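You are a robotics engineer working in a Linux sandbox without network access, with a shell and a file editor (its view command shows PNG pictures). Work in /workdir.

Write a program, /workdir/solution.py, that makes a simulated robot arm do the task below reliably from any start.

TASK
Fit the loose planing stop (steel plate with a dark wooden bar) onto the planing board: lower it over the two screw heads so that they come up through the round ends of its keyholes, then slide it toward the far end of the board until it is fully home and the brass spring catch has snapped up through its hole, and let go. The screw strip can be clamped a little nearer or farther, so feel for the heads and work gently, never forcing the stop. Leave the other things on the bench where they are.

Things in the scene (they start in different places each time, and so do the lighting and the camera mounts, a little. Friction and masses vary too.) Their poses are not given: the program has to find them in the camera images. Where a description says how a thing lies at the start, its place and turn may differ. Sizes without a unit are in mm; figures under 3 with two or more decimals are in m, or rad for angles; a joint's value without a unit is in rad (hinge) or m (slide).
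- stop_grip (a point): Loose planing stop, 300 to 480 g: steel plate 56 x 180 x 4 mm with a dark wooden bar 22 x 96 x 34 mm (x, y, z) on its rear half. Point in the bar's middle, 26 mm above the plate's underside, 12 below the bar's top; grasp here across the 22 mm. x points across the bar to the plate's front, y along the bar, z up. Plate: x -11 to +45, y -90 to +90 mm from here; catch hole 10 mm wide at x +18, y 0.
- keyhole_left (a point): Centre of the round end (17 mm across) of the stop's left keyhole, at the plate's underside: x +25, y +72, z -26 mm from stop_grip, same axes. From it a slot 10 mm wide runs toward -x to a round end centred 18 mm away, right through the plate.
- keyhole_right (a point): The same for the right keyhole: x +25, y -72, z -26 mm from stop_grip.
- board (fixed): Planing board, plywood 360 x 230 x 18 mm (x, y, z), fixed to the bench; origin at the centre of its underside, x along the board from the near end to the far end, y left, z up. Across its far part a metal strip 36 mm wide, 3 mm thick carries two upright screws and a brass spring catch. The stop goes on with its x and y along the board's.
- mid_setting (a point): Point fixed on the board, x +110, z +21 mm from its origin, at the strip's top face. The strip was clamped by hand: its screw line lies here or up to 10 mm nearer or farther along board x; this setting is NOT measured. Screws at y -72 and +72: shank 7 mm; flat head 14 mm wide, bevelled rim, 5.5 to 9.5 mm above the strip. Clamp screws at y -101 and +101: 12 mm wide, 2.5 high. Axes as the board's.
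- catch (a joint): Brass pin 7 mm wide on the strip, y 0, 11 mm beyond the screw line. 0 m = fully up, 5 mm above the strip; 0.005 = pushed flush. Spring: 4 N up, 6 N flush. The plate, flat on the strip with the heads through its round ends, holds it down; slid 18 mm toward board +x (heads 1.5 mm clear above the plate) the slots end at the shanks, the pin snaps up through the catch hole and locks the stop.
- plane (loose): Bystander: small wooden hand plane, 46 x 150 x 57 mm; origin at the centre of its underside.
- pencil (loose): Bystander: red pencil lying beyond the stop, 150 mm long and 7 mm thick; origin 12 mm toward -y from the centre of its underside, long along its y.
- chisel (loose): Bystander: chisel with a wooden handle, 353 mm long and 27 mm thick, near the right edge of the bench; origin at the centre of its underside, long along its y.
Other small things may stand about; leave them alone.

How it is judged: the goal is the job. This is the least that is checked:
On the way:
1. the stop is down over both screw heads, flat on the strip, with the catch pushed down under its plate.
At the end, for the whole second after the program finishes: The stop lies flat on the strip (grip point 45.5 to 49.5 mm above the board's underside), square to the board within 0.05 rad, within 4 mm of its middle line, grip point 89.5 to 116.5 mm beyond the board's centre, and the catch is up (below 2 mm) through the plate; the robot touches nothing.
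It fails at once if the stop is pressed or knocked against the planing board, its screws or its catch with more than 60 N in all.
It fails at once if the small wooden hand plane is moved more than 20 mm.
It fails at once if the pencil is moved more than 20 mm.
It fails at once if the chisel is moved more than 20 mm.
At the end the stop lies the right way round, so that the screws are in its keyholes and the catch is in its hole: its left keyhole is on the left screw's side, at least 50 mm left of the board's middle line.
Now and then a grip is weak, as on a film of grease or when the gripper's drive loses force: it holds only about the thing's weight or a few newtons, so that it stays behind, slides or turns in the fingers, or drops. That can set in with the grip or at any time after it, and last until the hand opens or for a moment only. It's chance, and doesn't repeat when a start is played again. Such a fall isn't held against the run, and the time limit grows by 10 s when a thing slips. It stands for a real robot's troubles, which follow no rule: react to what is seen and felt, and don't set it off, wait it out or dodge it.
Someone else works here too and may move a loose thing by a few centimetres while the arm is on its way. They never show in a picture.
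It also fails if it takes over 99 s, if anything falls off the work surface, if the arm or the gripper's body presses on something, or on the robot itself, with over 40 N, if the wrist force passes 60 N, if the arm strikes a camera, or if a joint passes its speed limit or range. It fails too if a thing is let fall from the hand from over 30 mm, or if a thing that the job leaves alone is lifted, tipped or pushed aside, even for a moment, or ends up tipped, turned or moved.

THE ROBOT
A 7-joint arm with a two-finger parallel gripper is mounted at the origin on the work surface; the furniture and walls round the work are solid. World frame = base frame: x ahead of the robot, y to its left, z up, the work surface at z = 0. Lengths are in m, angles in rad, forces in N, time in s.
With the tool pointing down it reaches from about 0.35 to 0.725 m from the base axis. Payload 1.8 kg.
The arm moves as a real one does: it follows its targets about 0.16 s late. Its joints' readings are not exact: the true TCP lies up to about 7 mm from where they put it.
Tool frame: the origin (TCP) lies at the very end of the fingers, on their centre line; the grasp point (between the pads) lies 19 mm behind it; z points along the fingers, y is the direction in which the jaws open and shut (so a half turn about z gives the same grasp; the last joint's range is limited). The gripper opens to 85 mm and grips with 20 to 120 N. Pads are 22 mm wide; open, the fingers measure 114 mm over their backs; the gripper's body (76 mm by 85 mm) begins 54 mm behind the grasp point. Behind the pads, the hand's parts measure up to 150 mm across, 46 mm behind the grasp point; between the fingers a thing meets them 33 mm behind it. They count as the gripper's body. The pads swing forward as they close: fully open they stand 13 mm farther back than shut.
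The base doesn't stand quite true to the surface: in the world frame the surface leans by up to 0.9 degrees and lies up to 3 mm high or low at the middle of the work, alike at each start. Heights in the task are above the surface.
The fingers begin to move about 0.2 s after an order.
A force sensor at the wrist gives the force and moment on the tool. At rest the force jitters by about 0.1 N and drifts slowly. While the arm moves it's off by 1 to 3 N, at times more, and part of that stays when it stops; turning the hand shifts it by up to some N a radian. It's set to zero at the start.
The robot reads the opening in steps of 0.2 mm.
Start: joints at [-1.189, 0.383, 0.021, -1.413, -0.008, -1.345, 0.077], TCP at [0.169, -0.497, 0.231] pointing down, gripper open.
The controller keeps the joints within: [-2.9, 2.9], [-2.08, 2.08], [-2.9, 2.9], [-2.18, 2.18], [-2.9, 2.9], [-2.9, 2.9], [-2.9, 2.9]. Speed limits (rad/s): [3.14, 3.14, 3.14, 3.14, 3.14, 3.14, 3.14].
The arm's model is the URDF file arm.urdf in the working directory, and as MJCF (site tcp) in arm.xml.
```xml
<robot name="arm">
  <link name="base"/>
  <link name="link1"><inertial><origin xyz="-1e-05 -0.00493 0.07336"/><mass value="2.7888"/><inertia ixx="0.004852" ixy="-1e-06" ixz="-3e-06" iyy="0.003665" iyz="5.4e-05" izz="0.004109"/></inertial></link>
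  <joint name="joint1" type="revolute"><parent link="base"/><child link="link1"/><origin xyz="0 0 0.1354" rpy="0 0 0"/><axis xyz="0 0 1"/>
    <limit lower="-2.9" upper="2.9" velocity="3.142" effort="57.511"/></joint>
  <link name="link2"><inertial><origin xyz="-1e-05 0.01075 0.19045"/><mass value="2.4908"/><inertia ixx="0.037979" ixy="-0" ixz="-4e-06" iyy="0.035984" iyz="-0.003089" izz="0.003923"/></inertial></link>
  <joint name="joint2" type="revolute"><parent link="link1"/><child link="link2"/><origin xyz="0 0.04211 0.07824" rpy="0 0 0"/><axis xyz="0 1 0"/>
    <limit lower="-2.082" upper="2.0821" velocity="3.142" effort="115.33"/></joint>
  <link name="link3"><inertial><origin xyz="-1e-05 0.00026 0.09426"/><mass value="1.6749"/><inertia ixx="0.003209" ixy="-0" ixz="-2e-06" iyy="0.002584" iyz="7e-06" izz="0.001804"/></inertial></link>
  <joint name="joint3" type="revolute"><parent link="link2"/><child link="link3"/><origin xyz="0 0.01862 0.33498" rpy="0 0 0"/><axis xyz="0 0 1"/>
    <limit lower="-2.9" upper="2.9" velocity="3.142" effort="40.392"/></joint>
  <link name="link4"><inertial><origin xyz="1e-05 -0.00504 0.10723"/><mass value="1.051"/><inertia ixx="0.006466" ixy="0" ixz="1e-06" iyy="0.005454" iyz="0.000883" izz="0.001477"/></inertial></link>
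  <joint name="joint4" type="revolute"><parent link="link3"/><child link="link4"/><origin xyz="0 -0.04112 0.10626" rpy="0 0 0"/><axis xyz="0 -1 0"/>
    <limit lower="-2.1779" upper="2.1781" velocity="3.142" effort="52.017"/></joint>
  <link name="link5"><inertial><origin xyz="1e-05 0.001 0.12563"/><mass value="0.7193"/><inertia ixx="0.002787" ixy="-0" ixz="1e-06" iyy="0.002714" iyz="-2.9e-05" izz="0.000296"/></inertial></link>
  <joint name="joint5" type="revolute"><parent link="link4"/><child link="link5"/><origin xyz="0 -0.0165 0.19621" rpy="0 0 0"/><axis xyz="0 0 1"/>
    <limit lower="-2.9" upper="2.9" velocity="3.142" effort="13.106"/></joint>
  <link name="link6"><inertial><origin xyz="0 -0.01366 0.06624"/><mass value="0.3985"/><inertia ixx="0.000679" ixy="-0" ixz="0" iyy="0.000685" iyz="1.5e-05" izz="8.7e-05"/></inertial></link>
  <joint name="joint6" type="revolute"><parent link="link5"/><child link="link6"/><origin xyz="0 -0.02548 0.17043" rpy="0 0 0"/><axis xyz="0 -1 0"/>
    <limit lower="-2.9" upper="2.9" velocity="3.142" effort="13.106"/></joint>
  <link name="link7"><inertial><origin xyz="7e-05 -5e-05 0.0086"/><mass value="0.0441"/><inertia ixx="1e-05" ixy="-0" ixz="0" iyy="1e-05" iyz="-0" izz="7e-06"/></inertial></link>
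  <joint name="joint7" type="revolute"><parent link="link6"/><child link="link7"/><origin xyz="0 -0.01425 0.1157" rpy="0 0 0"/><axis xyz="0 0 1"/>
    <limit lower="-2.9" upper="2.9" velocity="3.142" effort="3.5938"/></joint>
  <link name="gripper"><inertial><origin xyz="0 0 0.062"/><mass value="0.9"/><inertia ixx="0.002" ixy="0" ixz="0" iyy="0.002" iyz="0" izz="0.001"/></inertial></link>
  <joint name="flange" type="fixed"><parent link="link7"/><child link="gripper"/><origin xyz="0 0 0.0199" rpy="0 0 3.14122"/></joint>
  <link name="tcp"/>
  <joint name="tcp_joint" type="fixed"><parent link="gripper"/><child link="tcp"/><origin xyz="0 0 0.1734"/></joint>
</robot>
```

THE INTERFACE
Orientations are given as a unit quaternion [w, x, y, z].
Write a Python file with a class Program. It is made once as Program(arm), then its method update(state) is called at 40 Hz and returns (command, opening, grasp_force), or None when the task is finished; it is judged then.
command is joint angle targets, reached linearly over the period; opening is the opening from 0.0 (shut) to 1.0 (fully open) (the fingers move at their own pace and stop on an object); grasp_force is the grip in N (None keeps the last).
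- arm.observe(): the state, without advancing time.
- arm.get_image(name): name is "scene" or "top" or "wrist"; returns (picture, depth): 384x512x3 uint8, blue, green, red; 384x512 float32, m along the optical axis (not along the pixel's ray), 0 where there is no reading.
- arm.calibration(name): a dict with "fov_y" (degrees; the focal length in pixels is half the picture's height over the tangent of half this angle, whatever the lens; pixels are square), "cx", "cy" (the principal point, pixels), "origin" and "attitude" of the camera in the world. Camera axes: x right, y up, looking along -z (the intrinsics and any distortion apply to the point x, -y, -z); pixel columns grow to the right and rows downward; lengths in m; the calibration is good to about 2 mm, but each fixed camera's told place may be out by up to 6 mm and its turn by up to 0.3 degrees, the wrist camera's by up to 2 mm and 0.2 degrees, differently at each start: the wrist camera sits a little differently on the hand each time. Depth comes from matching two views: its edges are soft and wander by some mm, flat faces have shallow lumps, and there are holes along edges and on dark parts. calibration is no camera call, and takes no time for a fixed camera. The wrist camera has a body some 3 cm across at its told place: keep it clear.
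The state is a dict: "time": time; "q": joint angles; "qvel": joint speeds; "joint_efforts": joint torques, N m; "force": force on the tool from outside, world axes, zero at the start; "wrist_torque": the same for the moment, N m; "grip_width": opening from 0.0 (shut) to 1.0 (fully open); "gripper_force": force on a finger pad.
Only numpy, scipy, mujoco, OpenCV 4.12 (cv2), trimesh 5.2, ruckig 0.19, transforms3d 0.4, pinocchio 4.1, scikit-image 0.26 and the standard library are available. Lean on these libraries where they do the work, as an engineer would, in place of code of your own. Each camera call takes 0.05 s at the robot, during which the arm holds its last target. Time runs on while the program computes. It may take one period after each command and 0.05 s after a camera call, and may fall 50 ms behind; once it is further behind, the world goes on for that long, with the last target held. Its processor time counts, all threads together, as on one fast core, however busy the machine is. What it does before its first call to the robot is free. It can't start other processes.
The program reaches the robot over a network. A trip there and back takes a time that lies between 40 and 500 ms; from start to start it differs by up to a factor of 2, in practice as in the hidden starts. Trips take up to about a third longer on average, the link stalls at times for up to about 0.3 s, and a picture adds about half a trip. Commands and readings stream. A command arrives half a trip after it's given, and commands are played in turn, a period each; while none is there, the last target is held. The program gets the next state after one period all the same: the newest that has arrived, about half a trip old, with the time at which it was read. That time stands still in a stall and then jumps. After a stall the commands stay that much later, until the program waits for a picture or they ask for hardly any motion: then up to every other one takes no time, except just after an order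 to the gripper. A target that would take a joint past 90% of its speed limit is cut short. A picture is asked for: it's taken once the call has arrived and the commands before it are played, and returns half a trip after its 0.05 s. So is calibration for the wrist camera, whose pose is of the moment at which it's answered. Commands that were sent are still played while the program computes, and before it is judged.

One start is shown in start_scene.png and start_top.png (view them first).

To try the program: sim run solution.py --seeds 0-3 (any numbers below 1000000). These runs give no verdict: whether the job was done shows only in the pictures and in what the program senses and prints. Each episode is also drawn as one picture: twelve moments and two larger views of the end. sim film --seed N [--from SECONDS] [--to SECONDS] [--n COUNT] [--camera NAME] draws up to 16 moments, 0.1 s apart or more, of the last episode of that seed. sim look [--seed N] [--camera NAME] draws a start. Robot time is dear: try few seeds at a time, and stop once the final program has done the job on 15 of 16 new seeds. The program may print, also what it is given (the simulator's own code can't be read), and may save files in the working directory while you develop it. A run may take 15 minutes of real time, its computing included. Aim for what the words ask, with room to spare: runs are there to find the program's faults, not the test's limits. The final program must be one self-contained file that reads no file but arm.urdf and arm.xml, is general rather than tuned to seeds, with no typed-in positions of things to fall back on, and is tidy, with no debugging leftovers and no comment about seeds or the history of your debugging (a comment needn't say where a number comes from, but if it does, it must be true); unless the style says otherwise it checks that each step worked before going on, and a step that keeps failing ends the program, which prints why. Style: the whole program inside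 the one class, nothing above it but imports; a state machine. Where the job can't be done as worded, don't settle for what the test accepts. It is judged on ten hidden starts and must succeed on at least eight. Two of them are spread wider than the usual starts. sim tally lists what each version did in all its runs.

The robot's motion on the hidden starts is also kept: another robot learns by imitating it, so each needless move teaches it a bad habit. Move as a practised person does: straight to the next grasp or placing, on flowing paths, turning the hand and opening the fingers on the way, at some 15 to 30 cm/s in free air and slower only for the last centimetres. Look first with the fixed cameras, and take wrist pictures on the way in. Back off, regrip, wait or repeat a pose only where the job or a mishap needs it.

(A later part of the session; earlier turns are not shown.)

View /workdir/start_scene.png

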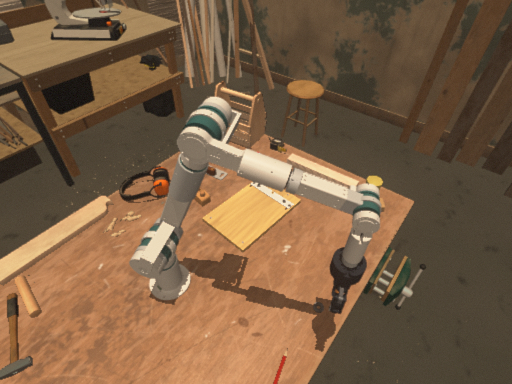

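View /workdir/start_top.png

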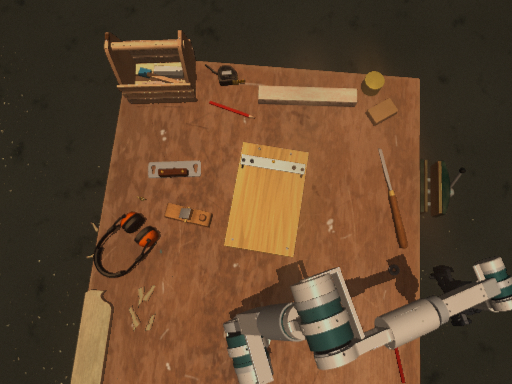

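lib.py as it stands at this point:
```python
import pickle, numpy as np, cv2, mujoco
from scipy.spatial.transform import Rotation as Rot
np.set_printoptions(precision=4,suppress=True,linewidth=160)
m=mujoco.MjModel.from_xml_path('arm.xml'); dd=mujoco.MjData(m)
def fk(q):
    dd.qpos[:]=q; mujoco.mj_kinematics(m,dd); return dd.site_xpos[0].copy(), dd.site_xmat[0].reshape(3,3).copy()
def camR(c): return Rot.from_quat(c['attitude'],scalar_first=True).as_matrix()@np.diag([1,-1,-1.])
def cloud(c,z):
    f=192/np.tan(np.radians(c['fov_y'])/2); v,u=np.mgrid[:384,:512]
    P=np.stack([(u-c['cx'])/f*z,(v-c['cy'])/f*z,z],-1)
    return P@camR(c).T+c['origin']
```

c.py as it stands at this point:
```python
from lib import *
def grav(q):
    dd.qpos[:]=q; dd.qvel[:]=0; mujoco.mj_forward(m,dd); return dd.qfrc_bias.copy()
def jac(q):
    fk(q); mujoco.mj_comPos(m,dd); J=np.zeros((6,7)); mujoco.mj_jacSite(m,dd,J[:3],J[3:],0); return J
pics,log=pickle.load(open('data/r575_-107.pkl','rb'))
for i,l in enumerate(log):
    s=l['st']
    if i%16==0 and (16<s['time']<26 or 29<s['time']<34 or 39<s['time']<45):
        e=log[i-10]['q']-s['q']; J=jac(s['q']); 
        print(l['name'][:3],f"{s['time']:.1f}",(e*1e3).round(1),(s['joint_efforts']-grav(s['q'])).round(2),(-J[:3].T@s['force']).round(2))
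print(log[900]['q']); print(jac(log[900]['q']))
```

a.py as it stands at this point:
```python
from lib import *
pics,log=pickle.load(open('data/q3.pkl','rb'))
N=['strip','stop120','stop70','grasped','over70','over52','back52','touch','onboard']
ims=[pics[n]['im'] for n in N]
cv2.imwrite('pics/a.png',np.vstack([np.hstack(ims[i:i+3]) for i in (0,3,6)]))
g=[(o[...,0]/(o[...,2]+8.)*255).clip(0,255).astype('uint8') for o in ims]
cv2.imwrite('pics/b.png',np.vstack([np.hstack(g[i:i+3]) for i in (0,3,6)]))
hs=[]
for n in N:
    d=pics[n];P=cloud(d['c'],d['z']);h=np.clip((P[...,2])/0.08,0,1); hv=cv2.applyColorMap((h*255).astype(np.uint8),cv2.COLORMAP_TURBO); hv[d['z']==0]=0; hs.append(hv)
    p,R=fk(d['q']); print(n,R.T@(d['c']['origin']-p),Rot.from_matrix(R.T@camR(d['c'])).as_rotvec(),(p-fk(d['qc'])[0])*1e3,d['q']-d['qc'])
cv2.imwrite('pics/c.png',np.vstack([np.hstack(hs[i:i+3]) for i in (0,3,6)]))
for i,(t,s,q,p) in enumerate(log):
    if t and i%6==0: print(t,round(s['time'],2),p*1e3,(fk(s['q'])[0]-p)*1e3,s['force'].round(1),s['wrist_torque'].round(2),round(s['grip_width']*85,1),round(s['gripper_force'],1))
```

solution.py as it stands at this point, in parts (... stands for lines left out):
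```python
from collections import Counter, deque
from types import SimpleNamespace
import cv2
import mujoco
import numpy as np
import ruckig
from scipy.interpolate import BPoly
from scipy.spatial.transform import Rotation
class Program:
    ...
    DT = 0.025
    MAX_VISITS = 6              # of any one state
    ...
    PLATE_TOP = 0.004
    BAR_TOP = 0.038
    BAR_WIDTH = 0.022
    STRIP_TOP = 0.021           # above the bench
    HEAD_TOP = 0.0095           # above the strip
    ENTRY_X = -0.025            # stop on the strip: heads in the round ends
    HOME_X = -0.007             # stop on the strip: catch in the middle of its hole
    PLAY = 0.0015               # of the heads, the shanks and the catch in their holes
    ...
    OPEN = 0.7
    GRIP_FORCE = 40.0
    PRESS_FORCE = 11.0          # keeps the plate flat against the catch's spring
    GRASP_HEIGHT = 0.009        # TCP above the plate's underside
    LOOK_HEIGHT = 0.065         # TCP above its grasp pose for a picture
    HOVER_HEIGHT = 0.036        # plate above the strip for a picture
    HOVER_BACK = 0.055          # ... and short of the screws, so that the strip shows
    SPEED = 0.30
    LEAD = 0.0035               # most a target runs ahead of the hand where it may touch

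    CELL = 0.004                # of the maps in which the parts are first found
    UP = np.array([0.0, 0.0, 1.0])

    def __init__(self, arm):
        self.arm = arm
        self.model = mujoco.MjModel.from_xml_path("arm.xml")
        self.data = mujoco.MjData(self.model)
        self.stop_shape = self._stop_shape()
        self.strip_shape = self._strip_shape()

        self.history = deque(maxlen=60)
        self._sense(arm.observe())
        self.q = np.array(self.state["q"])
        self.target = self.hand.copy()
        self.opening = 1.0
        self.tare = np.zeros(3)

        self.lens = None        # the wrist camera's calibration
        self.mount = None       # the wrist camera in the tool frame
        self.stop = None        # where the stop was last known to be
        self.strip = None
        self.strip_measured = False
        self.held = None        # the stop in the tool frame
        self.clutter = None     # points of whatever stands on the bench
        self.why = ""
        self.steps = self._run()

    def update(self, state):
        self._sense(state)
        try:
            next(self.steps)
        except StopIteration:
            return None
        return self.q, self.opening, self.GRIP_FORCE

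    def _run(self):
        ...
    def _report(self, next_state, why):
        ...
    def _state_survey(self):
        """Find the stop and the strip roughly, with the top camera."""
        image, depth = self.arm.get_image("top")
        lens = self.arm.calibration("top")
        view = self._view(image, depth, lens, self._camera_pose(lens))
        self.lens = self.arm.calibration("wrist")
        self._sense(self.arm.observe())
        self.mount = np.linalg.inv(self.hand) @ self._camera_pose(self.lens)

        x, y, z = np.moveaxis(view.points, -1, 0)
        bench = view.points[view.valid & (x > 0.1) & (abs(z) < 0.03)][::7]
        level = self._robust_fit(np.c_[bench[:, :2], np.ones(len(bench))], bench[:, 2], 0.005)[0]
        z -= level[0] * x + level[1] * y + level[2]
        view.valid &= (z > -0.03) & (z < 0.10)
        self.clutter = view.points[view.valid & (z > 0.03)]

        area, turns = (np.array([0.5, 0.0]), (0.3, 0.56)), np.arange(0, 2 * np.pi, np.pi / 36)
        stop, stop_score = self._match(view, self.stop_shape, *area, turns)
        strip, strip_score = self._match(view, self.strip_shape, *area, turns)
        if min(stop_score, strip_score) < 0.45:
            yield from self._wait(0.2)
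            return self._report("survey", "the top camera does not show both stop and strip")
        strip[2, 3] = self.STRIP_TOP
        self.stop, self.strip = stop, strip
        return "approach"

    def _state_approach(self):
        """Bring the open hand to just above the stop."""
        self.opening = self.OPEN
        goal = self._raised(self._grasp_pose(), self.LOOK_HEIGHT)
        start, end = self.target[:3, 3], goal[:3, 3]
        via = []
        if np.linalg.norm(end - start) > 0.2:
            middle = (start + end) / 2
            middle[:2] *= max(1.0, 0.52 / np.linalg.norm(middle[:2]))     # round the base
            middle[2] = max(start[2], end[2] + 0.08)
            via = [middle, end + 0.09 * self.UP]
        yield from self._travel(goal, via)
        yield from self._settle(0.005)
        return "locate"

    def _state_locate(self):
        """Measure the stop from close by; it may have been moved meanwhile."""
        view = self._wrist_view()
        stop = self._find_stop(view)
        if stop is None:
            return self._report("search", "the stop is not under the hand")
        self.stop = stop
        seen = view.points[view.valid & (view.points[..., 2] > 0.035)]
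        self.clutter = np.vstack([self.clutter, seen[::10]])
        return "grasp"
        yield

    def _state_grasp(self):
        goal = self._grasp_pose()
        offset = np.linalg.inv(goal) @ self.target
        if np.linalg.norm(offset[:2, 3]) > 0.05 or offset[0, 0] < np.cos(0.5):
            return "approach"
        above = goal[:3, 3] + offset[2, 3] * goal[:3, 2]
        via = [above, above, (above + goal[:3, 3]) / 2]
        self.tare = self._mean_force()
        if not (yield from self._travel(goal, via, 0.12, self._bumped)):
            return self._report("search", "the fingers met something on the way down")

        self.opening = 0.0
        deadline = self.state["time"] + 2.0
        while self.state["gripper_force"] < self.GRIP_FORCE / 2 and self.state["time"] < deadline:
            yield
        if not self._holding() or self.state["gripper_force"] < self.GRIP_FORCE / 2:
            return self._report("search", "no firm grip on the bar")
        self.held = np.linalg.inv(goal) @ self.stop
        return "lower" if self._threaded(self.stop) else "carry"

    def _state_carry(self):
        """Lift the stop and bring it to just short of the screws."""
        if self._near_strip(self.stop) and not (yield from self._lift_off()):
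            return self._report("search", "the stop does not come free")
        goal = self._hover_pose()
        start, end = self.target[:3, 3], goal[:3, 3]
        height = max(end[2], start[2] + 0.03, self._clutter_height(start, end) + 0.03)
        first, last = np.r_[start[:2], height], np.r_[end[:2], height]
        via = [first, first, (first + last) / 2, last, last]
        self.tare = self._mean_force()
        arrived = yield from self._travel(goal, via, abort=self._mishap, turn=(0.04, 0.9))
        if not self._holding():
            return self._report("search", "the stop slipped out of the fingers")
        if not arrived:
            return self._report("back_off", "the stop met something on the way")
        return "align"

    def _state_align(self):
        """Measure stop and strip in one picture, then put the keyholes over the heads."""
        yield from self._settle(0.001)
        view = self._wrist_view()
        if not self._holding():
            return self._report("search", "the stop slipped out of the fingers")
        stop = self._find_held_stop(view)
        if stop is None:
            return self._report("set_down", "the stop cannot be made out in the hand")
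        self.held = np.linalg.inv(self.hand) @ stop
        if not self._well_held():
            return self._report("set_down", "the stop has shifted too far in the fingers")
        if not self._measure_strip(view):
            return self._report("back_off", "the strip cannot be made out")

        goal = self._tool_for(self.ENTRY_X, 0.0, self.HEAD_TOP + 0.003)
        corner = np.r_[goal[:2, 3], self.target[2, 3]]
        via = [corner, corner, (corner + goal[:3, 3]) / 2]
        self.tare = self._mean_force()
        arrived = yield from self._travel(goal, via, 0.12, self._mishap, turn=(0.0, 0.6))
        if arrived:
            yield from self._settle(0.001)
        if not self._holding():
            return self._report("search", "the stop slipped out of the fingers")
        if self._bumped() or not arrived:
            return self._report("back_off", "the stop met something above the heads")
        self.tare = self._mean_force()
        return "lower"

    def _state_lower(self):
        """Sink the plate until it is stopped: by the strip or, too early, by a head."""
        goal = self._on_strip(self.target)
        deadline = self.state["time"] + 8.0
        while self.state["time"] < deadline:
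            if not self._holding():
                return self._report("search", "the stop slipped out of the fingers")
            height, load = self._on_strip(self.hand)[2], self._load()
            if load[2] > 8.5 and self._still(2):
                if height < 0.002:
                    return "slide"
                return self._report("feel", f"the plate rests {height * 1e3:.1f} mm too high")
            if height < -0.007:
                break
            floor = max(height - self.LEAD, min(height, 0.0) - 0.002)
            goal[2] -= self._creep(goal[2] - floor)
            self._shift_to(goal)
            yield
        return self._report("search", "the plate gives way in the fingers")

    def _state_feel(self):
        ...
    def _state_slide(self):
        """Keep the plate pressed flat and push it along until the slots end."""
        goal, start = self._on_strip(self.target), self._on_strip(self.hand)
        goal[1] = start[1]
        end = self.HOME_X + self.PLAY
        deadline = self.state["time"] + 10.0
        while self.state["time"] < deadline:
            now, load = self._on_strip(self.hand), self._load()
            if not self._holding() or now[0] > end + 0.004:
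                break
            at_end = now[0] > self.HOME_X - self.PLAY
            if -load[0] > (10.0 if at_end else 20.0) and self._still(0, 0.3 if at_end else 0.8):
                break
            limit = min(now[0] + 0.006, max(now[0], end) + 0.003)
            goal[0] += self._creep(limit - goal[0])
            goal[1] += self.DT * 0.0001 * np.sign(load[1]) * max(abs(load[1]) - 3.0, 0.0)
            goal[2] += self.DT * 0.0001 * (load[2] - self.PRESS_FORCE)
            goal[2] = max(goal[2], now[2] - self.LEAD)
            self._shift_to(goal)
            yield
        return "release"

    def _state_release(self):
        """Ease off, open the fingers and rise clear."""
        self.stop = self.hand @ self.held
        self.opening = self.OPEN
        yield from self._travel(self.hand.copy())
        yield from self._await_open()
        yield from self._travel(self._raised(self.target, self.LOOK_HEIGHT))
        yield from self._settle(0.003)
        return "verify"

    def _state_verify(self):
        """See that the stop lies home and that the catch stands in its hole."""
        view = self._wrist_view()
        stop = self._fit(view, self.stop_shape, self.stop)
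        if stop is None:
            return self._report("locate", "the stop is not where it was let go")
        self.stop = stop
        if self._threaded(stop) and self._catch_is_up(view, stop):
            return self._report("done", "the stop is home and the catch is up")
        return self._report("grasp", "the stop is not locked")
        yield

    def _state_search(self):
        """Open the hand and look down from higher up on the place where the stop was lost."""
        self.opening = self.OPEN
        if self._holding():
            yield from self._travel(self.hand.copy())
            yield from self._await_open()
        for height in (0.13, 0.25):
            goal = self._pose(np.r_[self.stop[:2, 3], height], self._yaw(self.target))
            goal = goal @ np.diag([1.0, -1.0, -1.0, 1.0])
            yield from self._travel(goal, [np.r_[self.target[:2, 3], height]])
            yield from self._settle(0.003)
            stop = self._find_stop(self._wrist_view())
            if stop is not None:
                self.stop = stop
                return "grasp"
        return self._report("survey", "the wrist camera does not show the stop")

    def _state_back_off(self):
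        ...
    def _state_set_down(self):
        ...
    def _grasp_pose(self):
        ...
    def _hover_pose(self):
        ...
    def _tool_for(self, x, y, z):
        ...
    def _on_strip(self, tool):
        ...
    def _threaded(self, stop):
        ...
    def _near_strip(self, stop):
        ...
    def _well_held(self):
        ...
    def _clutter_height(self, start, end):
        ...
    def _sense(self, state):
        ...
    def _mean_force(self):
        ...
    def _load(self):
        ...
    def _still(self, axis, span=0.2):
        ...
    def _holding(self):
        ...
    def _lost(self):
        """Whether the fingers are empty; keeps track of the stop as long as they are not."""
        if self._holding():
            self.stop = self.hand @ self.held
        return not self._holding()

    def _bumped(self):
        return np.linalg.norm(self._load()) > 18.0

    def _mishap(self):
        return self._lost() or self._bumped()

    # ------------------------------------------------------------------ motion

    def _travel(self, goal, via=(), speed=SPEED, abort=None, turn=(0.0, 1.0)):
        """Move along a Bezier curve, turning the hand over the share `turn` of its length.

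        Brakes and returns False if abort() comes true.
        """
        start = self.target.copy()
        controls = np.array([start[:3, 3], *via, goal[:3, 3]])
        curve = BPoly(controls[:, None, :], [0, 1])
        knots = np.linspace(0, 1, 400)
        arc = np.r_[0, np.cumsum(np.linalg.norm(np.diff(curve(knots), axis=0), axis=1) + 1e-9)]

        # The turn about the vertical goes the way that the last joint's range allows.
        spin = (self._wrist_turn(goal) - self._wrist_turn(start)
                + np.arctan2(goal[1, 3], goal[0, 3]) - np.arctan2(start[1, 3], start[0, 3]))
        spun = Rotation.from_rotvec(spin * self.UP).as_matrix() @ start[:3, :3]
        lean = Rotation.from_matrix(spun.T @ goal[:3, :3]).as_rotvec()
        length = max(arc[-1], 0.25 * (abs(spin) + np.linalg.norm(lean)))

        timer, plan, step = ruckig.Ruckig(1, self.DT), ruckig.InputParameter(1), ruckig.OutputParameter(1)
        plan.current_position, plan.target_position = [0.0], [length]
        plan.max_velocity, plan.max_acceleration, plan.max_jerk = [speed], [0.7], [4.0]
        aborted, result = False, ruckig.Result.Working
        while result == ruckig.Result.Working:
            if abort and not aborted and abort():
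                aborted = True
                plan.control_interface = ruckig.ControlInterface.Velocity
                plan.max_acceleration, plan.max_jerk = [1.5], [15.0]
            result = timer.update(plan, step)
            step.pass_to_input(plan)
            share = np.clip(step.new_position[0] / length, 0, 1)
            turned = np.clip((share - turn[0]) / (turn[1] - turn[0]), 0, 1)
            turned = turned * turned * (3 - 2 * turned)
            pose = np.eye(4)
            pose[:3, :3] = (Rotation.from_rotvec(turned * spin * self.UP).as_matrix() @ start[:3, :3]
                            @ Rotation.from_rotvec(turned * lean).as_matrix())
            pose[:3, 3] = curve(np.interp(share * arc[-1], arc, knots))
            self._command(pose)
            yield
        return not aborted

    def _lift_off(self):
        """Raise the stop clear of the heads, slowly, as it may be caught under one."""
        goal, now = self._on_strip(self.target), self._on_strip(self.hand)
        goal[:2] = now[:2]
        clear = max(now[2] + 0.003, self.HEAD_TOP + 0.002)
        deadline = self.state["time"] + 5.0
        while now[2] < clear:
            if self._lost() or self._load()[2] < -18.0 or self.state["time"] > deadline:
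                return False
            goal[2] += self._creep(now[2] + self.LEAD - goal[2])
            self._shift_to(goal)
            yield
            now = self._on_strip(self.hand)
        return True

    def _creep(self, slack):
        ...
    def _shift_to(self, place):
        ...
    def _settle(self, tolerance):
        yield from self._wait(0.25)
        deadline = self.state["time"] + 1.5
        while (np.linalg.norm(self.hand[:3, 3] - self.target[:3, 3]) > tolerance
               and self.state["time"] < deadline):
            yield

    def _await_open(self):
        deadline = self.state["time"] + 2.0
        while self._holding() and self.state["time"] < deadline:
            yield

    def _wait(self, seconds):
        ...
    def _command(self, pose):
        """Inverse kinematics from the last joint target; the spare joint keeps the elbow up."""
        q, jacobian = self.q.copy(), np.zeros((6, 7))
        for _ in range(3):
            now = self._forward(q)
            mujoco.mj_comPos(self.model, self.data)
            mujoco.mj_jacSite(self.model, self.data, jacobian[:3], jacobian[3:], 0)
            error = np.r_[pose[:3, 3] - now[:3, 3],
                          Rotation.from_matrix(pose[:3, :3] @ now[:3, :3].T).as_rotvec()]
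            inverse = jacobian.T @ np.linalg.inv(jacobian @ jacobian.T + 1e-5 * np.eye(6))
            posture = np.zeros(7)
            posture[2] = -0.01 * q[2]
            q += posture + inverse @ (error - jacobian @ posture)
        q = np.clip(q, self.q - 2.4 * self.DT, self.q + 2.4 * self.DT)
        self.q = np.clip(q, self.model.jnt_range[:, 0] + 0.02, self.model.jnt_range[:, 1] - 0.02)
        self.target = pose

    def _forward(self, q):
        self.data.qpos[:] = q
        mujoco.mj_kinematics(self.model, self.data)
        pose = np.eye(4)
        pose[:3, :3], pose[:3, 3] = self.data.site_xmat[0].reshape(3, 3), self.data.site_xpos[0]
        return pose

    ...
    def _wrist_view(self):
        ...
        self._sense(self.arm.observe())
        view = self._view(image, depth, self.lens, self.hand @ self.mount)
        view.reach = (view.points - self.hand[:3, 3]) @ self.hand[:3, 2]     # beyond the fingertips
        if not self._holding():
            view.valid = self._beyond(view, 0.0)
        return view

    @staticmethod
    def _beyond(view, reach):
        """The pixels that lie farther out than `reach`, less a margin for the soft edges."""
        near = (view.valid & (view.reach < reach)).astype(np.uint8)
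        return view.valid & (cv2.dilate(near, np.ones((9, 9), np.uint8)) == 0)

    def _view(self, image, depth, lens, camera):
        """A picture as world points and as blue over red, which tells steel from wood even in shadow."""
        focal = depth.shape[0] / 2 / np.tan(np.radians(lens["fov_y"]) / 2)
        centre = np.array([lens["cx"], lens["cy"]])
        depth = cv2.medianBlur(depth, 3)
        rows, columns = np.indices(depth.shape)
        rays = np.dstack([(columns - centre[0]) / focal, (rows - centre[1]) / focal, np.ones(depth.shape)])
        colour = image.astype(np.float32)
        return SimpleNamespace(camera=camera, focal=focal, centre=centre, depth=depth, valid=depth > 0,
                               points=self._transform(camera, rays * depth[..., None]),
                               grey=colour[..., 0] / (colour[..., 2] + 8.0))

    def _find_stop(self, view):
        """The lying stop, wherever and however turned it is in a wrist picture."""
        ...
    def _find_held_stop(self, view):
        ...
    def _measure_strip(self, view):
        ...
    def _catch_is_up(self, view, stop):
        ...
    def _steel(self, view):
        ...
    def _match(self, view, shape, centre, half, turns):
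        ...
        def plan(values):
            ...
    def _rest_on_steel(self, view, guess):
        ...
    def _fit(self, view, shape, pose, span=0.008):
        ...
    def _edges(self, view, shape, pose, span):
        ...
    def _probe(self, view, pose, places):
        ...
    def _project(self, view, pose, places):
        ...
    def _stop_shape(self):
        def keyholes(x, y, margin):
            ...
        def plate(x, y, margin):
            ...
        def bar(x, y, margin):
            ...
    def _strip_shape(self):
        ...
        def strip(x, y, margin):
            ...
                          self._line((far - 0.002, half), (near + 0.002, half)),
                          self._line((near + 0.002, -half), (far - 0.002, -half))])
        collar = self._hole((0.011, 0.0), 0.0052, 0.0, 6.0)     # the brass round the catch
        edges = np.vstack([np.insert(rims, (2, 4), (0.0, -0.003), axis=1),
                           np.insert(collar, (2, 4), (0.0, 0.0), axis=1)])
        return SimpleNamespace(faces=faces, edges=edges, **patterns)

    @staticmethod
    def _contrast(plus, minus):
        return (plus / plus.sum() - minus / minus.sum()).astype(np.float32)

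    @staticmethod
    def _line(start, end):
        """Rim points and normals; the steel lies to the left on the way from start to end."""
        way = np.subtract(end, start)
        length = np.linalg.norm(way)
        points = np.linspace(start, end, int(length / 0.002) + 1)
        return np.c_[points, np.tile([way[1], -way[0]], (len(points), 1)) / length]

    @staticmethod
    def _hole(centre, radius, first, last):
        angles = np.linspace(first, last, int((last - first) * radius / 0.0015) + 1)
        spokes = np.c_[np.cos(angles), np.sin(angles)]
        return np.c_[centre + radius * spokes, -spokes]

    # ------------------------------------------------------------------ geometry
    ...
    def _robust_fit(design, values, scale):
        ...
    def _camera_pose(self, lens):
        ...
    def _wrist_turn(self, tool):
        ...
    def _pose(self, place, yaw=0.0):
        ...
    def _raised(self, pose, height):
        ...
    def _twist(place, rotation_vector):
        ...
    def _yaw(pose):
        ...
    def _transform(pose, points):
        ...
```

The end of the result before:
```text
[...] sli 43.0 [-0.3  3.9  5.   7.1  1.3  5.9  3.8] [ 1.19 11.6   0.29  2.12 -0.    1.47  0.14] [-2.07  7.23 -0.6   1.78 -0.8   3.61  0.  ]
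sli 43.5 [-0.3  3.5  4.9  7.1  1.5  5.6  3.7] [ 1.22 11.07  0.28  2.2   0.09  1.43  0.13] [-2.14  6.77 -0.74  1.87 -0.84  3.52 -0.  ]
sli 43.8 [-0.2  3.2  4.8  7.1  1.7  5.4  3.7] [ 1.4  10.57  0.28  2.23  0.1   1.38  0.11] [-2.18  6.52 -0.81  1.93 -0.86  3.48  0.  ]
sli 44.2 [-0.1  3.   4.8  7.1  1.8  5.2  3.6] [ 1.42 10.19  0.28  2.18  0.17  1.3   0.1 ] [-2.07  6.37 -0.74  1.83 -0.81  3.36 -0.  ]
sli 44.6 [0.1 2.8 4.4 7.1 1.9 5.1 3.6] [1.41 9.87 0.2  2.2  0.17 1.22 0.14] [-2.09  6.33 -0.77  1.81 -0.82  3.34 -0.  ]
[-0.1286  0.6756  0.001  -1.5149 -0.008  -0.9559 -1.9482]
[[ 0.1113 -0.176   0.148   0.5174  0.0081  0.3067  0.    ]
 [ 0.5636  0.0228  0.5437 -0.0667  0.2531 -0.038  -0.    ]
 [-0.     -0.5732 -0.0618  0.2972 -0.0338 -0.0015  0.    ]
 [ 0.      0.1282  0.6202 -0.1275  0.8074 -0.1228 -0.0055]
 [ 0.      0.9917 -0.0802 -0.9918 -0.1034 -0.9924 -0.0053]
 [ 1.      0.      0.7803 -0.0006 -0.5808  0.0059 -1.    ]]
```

```bash
cd /workdir; cat > c.py <<'E'
from lib import *
from scipy.signal import savgol_filter, lfilter
def grav(q):
    dd.qpos[:]=q; dd.qvel[:]=0; mujoco.mj_forward(m,dd); return dd.qfrc_bias.copy()
import matplotlib
E
python c.py 2>&1 | tail -1; sed -i '$d' c.py; cat >> c.py <<'E'
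for f,wins in (('r575_-107',[(18.9,30),(34,50),(54,64)]),('r542_-206',[(13.4,24)])):
    pics,log=pickle.load(open(f'data/{f}.pkl','rb'))
    t=np.array([l['st']['time'] for l in log]); q=np.array([l['st']['q'] for l in log]); c=np.array([l['q'] for l in log]); v=np.array([l['st']['qvel'] for l in log])
    tau=np.array([l['st']['joint_efforts']-grav(l['st']['q']) for l in log])
    free=np.array([l['st']['grip_width']>.6 for l in log])
    for j in range(7):
        k=free&(abs(v[:,j])>.02)&(abs(v[:,j])<.3)
        print(f,j+1,'fric +',np.median(tau[k&(v[:,j]>0),j]).round(2),'-',np.median(tau[k&(v[:,j]<0),j]).round(2),end=' | ')
        for a,b in wins:
            k=(t>a)&(t<b); best=None
            for D in range(6,24):
              for al in (.6,.75,.85):
                r=lfilter([1-al],[1,-al],c[:,j]-c[0,j])+c[0,j]; e=np.roll(r,D)-q[:,j]
                A=np.c_[e[k],np.ones(k.sum()),t[k]-a]; co,res=np.linalg.lstsq(A,tau[k,j],rcond=None)[:2]
                if best is None or res[0]<best[0]: best=(res[0],D,co,e[k].std())
            print(f'K {best[2][0]:.0f} drift {best[2][2]:.3f} rms {np.sqrt(best[0]/k.sum()):.2f} estd {best[3]*1e3:.1f}',end=' | ')
        print()
E
python c.py
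```

```text
ModuleNotFoundError: No module named 'matplotlib'
r575_-107 1 fric + 1.22 - -1.28 | K 302 drift -0.048 rms 0.09 estd 1.2 | K -195 drift 0.199 rms 0.19 estd 1.6 | K 910 drift -0.012 rms 0.10 estd 0.8 | 
r575_-107 2 fric + 5.32 - -4.51 | K 1406 drift 0.073 rms 0.24 estd 1.3 | K 1357 drift -0.075 rms 0.11 estd 1.4 | K 1238 drift -0.030 rms 0.14 estd 1.6 | 
r575_-107 3 fric + 1.03 - -1.06 | K 461 drift -0.008 rms 0.05 estd 0.8 | K 86 drift 0.003 rms 0.26 estd 3.0 | K 582 drift -0.008 rms 0.07 estd 0.9 | 
r575_-107 4 fric + 2.6 - -2.63 | K 685 drift -0.023 rms 0.16 estd 2.9 | K 712 drift 0.001 rms 0.10 estd 4.3 | K 747 drift -0.030 rms 0.12 estd 1.9 | 
r575_-107 5 fric + 0.37 - -0.37 | K -53 drift 0.031 rms 0.09 estd 0.9 | K 241 drift -0.018 rms 0.07 estd 0.8 | K 159 drift 0.001 rms 0.07 estd 1.9 | 
r575_-107 6 fric + 0.42 - -0.44 | K 208 drift -0.025 rms 0.06 estd 1.5 | K 199 drift -0.013 rms 0.06 estd 2.5 | K 204 drift -0.027 rms 0.07 estd 1.3 | 
r575_-107 7 fric + 0.1 - -0.1 | K 26 drift -0.016 rms 0.07 estd 1.4 | K 39 drift -0.001 rms 0.04 estd 3.0 | K 30 drift -0.011 rms 0.05 estd 2.0 | 
r542_-206 1 fric + 1.15 - nan | K -19 drift 0.007 rms 0.06 estd 0.4 | 
r542_-206 2 fric + 4.9 - -4.38 | K 1567 drift 0.043 rms 0.21 estd 0.6 | 
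r542_-206 3 fric + 1.03 - -1.03 | K 464 drift -0.002 rms 0.05 estd 0.3 | 
r542_-206 4 fric + 2.67 - -2.7 | K 703 drift -0.013 rms 0.17 estd 2.3 | 
r542_-206 5 fric + 0.38 - -0.37 | K 67 drift 0.008 rms 0.04 estd 1.0 | 
r542_-206 6 fric + 0.41 - -0.42 | K 176 drift -0.026 rms 0.09 estd 1.2 | 
r542_-206 7 fric + 0.1 - -0.1 | K -2 drift -0.002 rms 0.04 estd 2.0 | 
numpy/_core/fromnumeric.py:3860: RuntimeWarning: Mean of empty slice.
  return _methods._mean(a, axis=axis, dtype=dtype,
numpy/_core/_methods.py:144: RuntimeWarning: invalid value encountered in scalar divide
  ret = ret.dtype.type(ret / rcount)
```

```bash
cd /workdir; python - <<'E'
s=open('solution.py').read()
def rep(a,b,n=1):
    global s
    assert s.count(a)==n,(a,s.count(a)); s=s.replace(a,b)
def between(a,b,new):
    global s
    i=s.index(a); j=s.index(b,i); s=s[:i]+new+s[j:]
rep('''    CELL = 0.004 ''','''    # The joints' dry friction, N m, and their stiffness in contact, N m / rad
    FRICTION = np.array([1.25, 4.8, 1.05, 2.65, 0.37, 0.42, 0.1])
    STIFFNESS = np.array([800.0, 1450.0, 540.0, 710.0, 185.0, 195.0, 40.0])

    CELL = 0.004 ''')
rep('''        self.target = self.hand.copy()
''','''        self.target = self.hand.copy()
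        self.home = self.hand.copy()
        self.preload = np.zeros(7)      # offset of the joint targets, see _take_up
        self.eased = np.zeros(7)        # the same, smoothed
''')
rep('''        return self.q, self.opening, self.GRIP_FORCE''','''        self.eased += 0.3 * (self.preload - self.eased)
        return self.q + self.eased, self.opening, self.GRIP_FORCE''')
rep('''        self.stop, self.strip = stop, strip
''','''        self.stop, self.strip, self.strip_measured = stop, strip, False
''')
between('''        goal = self._raised(self._grasp_pose(), self.LOOK_HEIGHT)''','''        view = self._wrist_view()
        stop = self._find_stop(view)''','''        yield from self._swing_to(self._raised(self._grasp_pose(), self.LOOK_HEIGHT))
        return "locate"

    def _state_locate(self):
        """Measure the stop from close by; it may have been moved meanwhile."""
        yield from self._settle(0.005)
''')
rep('''        return "grasp"
        yield
''','''        return "grasp"
''')
rep('''is not locked")
        yield
''','''is not locked")
''')
rep('''        yield from self._settle(0.003)
        return "verify"
''','''        return "verify"
''')
rep('''stands in its hole."""
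''','''stands in its hole."""
        yield from self._settle(0.003)
''')
rep('''        return "lower" if self._threaded(self.stop) else "carry"
''','''        if not self._threaded(self.stop):
            return "carry"
        x, _, z = self._on_strip(self.target)
        yield from self._travel(self._tool_for(x, 0.0, max(z, 0.0)), speed=0.03)
        return "lower"
''')
rep('''        if self._near_strip(self.stop) and not (yield from self._lift_off()):
            return self._report("search", "the stop does not come free")
''','''        if not self._near_strip(self.stop):
            self._take_up(self.UP)
        elif not (yield from self._lift_off()):
            return self._report("search", "the stop does not come free")
''')
rep('''self.HEAD_TOP + 0.003)
        corner''','''self.HEAD_TOP + 0.004)
        corner''')
rep('''        via = [corner, corner, (corner + goal[:3, 3]) / 2]
        self.tare = self._mean_force()
        arrived = yield from self._travel(goal, via, 0.12, self._mishap, turn=(0.0, 0.6))
        if arrived:
            yield from self._settle(0.001)
''','''        via = [corner, corner, corner, (corner + goal[:3, 3]) / 2]
        self.tare = self._mean_force()
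        arrived = yield from self._travel(goal, via, 0.15, self._mishap, (0.0, 0.6), landing=0.025)
        if arrived:
            yield from self._settle(0.003)
''')
rep('''            if height < -0.007:
                break
            floor = max(height - self.LEAD, min(height, 0.0) - 0.002)
            goal[2] -= self._creep(goal[2] - floor)
''','''            if height < -0.010:
                break
            # Below the flat height the bar is sliding in the pads: follow until the tips bear.
            floor = height - self.LEAD if height < -0.001 else max(height - self.LEAD, min(height, 0) - 0.002)
            goal[2] -= self._creep(goal[2] - floor)
''')
between('''        goal, start = self._on_strip(self.target), self._on_strip(self.hand)
        goal[1] = start[1]''','''    def _state_release''','''        self._take_up(self.strip[:3, 0], push=2.0)
        goal = self._on_strip(self.target)
        end = self.HOME_X + self.PLAY
        deadline = self.state["time"] + 8.0
        while self.state["time"] < deadline:
            now, load = self._on_strip(self.hand), self._load()
            if not self._holding() or now[0] > end + 0.004:
                break
            slack = min(now[0] + 0.008, max(now[0] + 0.002, end + 0.004)) - goal[0]
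            patience = 0.25 if now[0] > self.HOME_X - self.PLAY / 2 else 1.5
            if slack < 0.0005 and self._still(0, patience):
                break
            goal[0] += self._creep(slack)
            goal[1] = np.clip(goal[1] - self.DT * 1.0 * now[1], -0.004, 0.004)
            goal[2] += self.DT * 0.0001 * (load[2] - self.PRESS_FORCE)
            goal[2] = max(goal[2], now[2] - self.LEAD)
            self._shift_to(goal)
            yield
        return "release"

''')
rep('''        self.opening = self.OPEN
        yield from self._travel(self.hand.copy())
        yield from self._await_open()
        yield from self._travel(self._raised(self.target, self.LOOK_HEIGHT))
''','''        yield from self._let_go()
        yield from self._travel(self._raised(self.target, self.LOOK_HEIGHT))
''')
rep('''        self.opening = self.OPEN
        if self._holding():
            yield from self._travel(self.hand.copy())
            yield from self._await_open()
''','''        if self._holding():
            yield from self._let_go()
        self.opening = self.OPEN
''')
rep('''        return self._report("survey", "the wrist''','''        yield from self._swing_to(self.home)
        yield from self._settle(0.001)
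        return self._report("survey", "the wrist''')
rep('''abort=None, turn=(0.0, 1.0)):
        """Move along a Bezier curve, turning the hand over the share `turn` of its length.

        Brakes and returns False if abort() comes true.''','''abort=None, turn=(0.0, 1.0), landing=0.0):
        """Move along a Bezier curve, turning the hand over the share `turn` of its length.

        Slows down `landing` before its end. Brakes and returns False if abort() comes true.''')
rep('''            result = timer.update(plan, step)
''','''            if length - plan.current_position[0] < landing:
                plan.max_velocity = [0.04]
            self.preload *= 0.92
            result = timer.update(plan, step)
''')
rep('''    def _lift_off(self):
        """Raise the stop clear of the heads, slowly, as it may be caught under one."""
        goal, now = self._on_strip(self.target), self._on_strip(self.hand)
        goal[:2] = now[:2]
''','''    def _swing_to(self, goal):
        """Cross the bench in an arc, high over the things and wide of the base."""
        start, end = self.target[:3, 3], goal[:3, 3]
        via = []
        if np.linalg.norm(end - start) > 0.2:
            middle = (start + end) / 2
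            middle[:2] *= max(1.0, 0.56 / np.linalg.norm(middle[:2]))
            middle[2] = max(start[2], end[2] + 0.08)
            via = [middle, end + 0.09 * self.UP]
        yield from self._travel(goal, via)

    def _take_up(self, direction, push=0.0):
        """Preload the joints to move off from a contact along `direction`, pushing with `push` N.

        A joint that reverses in contact sticks until its target is some mm ahead, and the
        other joints meanwhile take the hand astray.
        """
        q = self.state["q"]
        jacobian = self._jacobian(q)
        mujoco.mj_forward(self.model, self.data)
        force = self._mean_force() - self.tare * [1, 1, 0]
        rubbing = self.state["joint_efforts"] - self.data.qfrc_bias + jacobian[:3].T @ force
        rates = self._joint_step(jacobian, np.r_[direction, 0, 0, 0])
        torque = (self.FRICTION * np.tanh(rates / 0.1) - np.clip(rubbing, -self.FRICTION, self.FRICTION)
                  + push * jacobian[:3].T @ direction)
        self.preload += 0.9 * torque / self.STIFFNESS

    def _lift_off(self):
        """Raise the stop clear of the heads, slowly, as it may be caught under one."""
        self._take_up(self.UP)
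        goal, now = self._on_strip(self.target), self._on_strip(self.hand)
''')
between('''    def _await_open''','''    def _wait''','''    def _let_go(self):
        """Take the load off the stop while the fingers start to open, and wait until they have."""
        self.opening = self.OPEN
        self.preload = np.zeros(7)
        yield from self._travel(self.hand.copy())
        deadline = self.state["time"] + 2.0
        while self._holding() and self.state["time"] < deadline:
            yield

''')
between('''        """Inverse kinematics from''','''        q = np.clip(q, self.q - 2.4''','''        """Inverse kinematics from the last joint target."""
        q = self.q.copy()
        for _ in range(3):
            now = self._forward(q)
            error = np.r_[pose[:3, 3] - now[:3, 3],
                          Rotation.from_matrix(pose[:3, :3] @ now[:3, :3].T).as_rotvec()]
            q += self._joint_step(self._jacobian(q), error)
''')
rep('''    def _forward(self, q):''','''    @staticmethod
    def _joint_step(jacobian, motion):
        """Damped least squares; the third joint stays put, which keeps the elbow up."""
        used = jacobian * [1, 1, 0, 1, 1, 1, 1]
        return used.T @ np.linalg.solve(used @ used.T + 1e-5 * np.eye(6), motion)

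    def _jacobian(self, q):
        self._forward(q)
        mujoco.mj_comPos(self.model, self.data)
        jacobian = np.zeros((6, 7))
        mujoco.mj_jacSite(self.model, self.data, jacobian[:3], jacobian[3:], 0)
        return jacobian

    def _forward(self, q):''')
open('solution.py','w').write(s)
E
cat solution.py wrap.txt > dbg.py; sim run dbg.py --seeds 1-3
```

```text
seed 1: ran (30.1 s, 0.25 s of it while the program computed)
  peaks (forces smoothed over 0.04 s; joint_speed as a share of its limit): {'wrist_N': 22.33, 'joint_speed': 0.35}
  printed:
       [survey 0.0-0.6] 
       [approach 0.6-4.6] 
       [locate 4.6-5.3] 
       [grasp 5.3-7.0] 
       [carry 7.0-9.2] 
       [align 9.2-11.6] on [-24.4  -0.1  15.8] load [0. 0. 0.] held [ 0.7 -0.4  9.4]
       [lower 11.6-14.5] on [-24.   -0.   -0.1] load [-0.4  1.8  9.2]
       [slide 14.5-19.9] on [-19.7  -1.4   0.4] load [-10.2   4.5  17.4]
       [release 19.9-21.2] 
    22.0 s: the stop is not locked -> grasp
       [verify 21.2-22.0] [-17.9  -0.3   0.1] yaw -0.003
       [grasp 22.0-24.7] 
       [lower 24.7-24.7] on [-17.6  -0.5   0.8] load [-0.3  0.5  9.3]
       [slide 24.7-26.5] on [-5.3 -0.3  1. ] load [-7.2  3.2 14.2]
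       [release 26.5-27.9] 
    28.6 s: the stop is home and the catch is up -> done
       [verify 27.9-28.6] [-6.2  0.5  0.6] yaw -0.005
    saved 576_-107
seed 2: ran (19.21 s, 0.31 s of it while the program computed)
  peaks (forces smoothed over 0.04 s; joint_speed as a share of its limit): {'wrist_N': 20.64, 'joint_speed': 0.28}; upsets: ['stop was moved 19 mm at 3.8 s']
  printed:
       [survey 0.0-0.5] 
       [approach 0.5-4.2] 
       [locate 4.2-4.9] 
       [grasp 4.9-6.7] 
       [carry 6.7-8.6] 
       [align 8.6-11.0] on [-24.2   0.7  15.3] load [0. 0. 0.] held [-1.1 -2.2  8.4]
       [lower 11.0-13.8] on [-24.2   0.7  -0. ] load [-0.9  0.4  9.7]
       [slide 13.8-15.8] on [-6.   0.7  0.1] load [-10.3   0.8  18.1]
       [release 15.8-17.1] 
    17.8 s: the stop is home and the catch is up -> done
       [verify 17.1-17.8] [-5.9  0.2  0.2] yaw 0.001
    saved 572_-139
seed 3: ran (28.01 s, 0.24 s of it while the program computed)
  peaks (forces smoothed over 0.04 s; joint_speed as a share of its limit): {'wrist_N': 22.69, 'joint_speed': 0.33}; upsets: ['stop was moved 25 mm at 3.4 s']
  printed:
       [survey 0.0-0.6] 
       [approach 0.6-4.2] 
       [locate 4.2-5.0] 
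       [grasp 5.0-6.8] 
       [carry 6.8-9.0] 
       [align 9.0-11.7] on [-25.2  -2.2  15.5] load [0. 0. 0.] held [-0.7 -0.2  9.1]
       [lower 11.7-14.7] on [-23.7  -0.    0.1] load [-0.4  2.   9.1]
       [slide 14.7-17.8] on [-20.4  -1.5   0.7] load [-13.2   6.8  19.3]
       [release 17.8-19.2] 
    19.9 s: the stop is not locked -> grasp
       [verify 19.2-19.9] [-17.8  -0.3   0.1] yaw -0.004
       [grasp 19.9-22.7] 
       [lower 22.7-22.7] on [-18.2  -0.4   0.7] load [-1.7  1.2  9.5]
       [slide 22.7-24.3] on [-7.  -0.1  1. ] load [-11.2   6.   15.5]
       [release 24.3-25.7] 
    26.5 s: the stop is home and the catch is up -> done
       [verify 25.7-26.5] [-6.   0.6  0.5] yaw -0.008
    saved 596_-259
seed 1 drawn, picture: /workdir/pics/film_9_1.png
seed 2 drawn, picture: /workdir/pics/film_9_2.png
seed 3 drawn, picture: /workdir/pics/film_9_3.png
3 run
```

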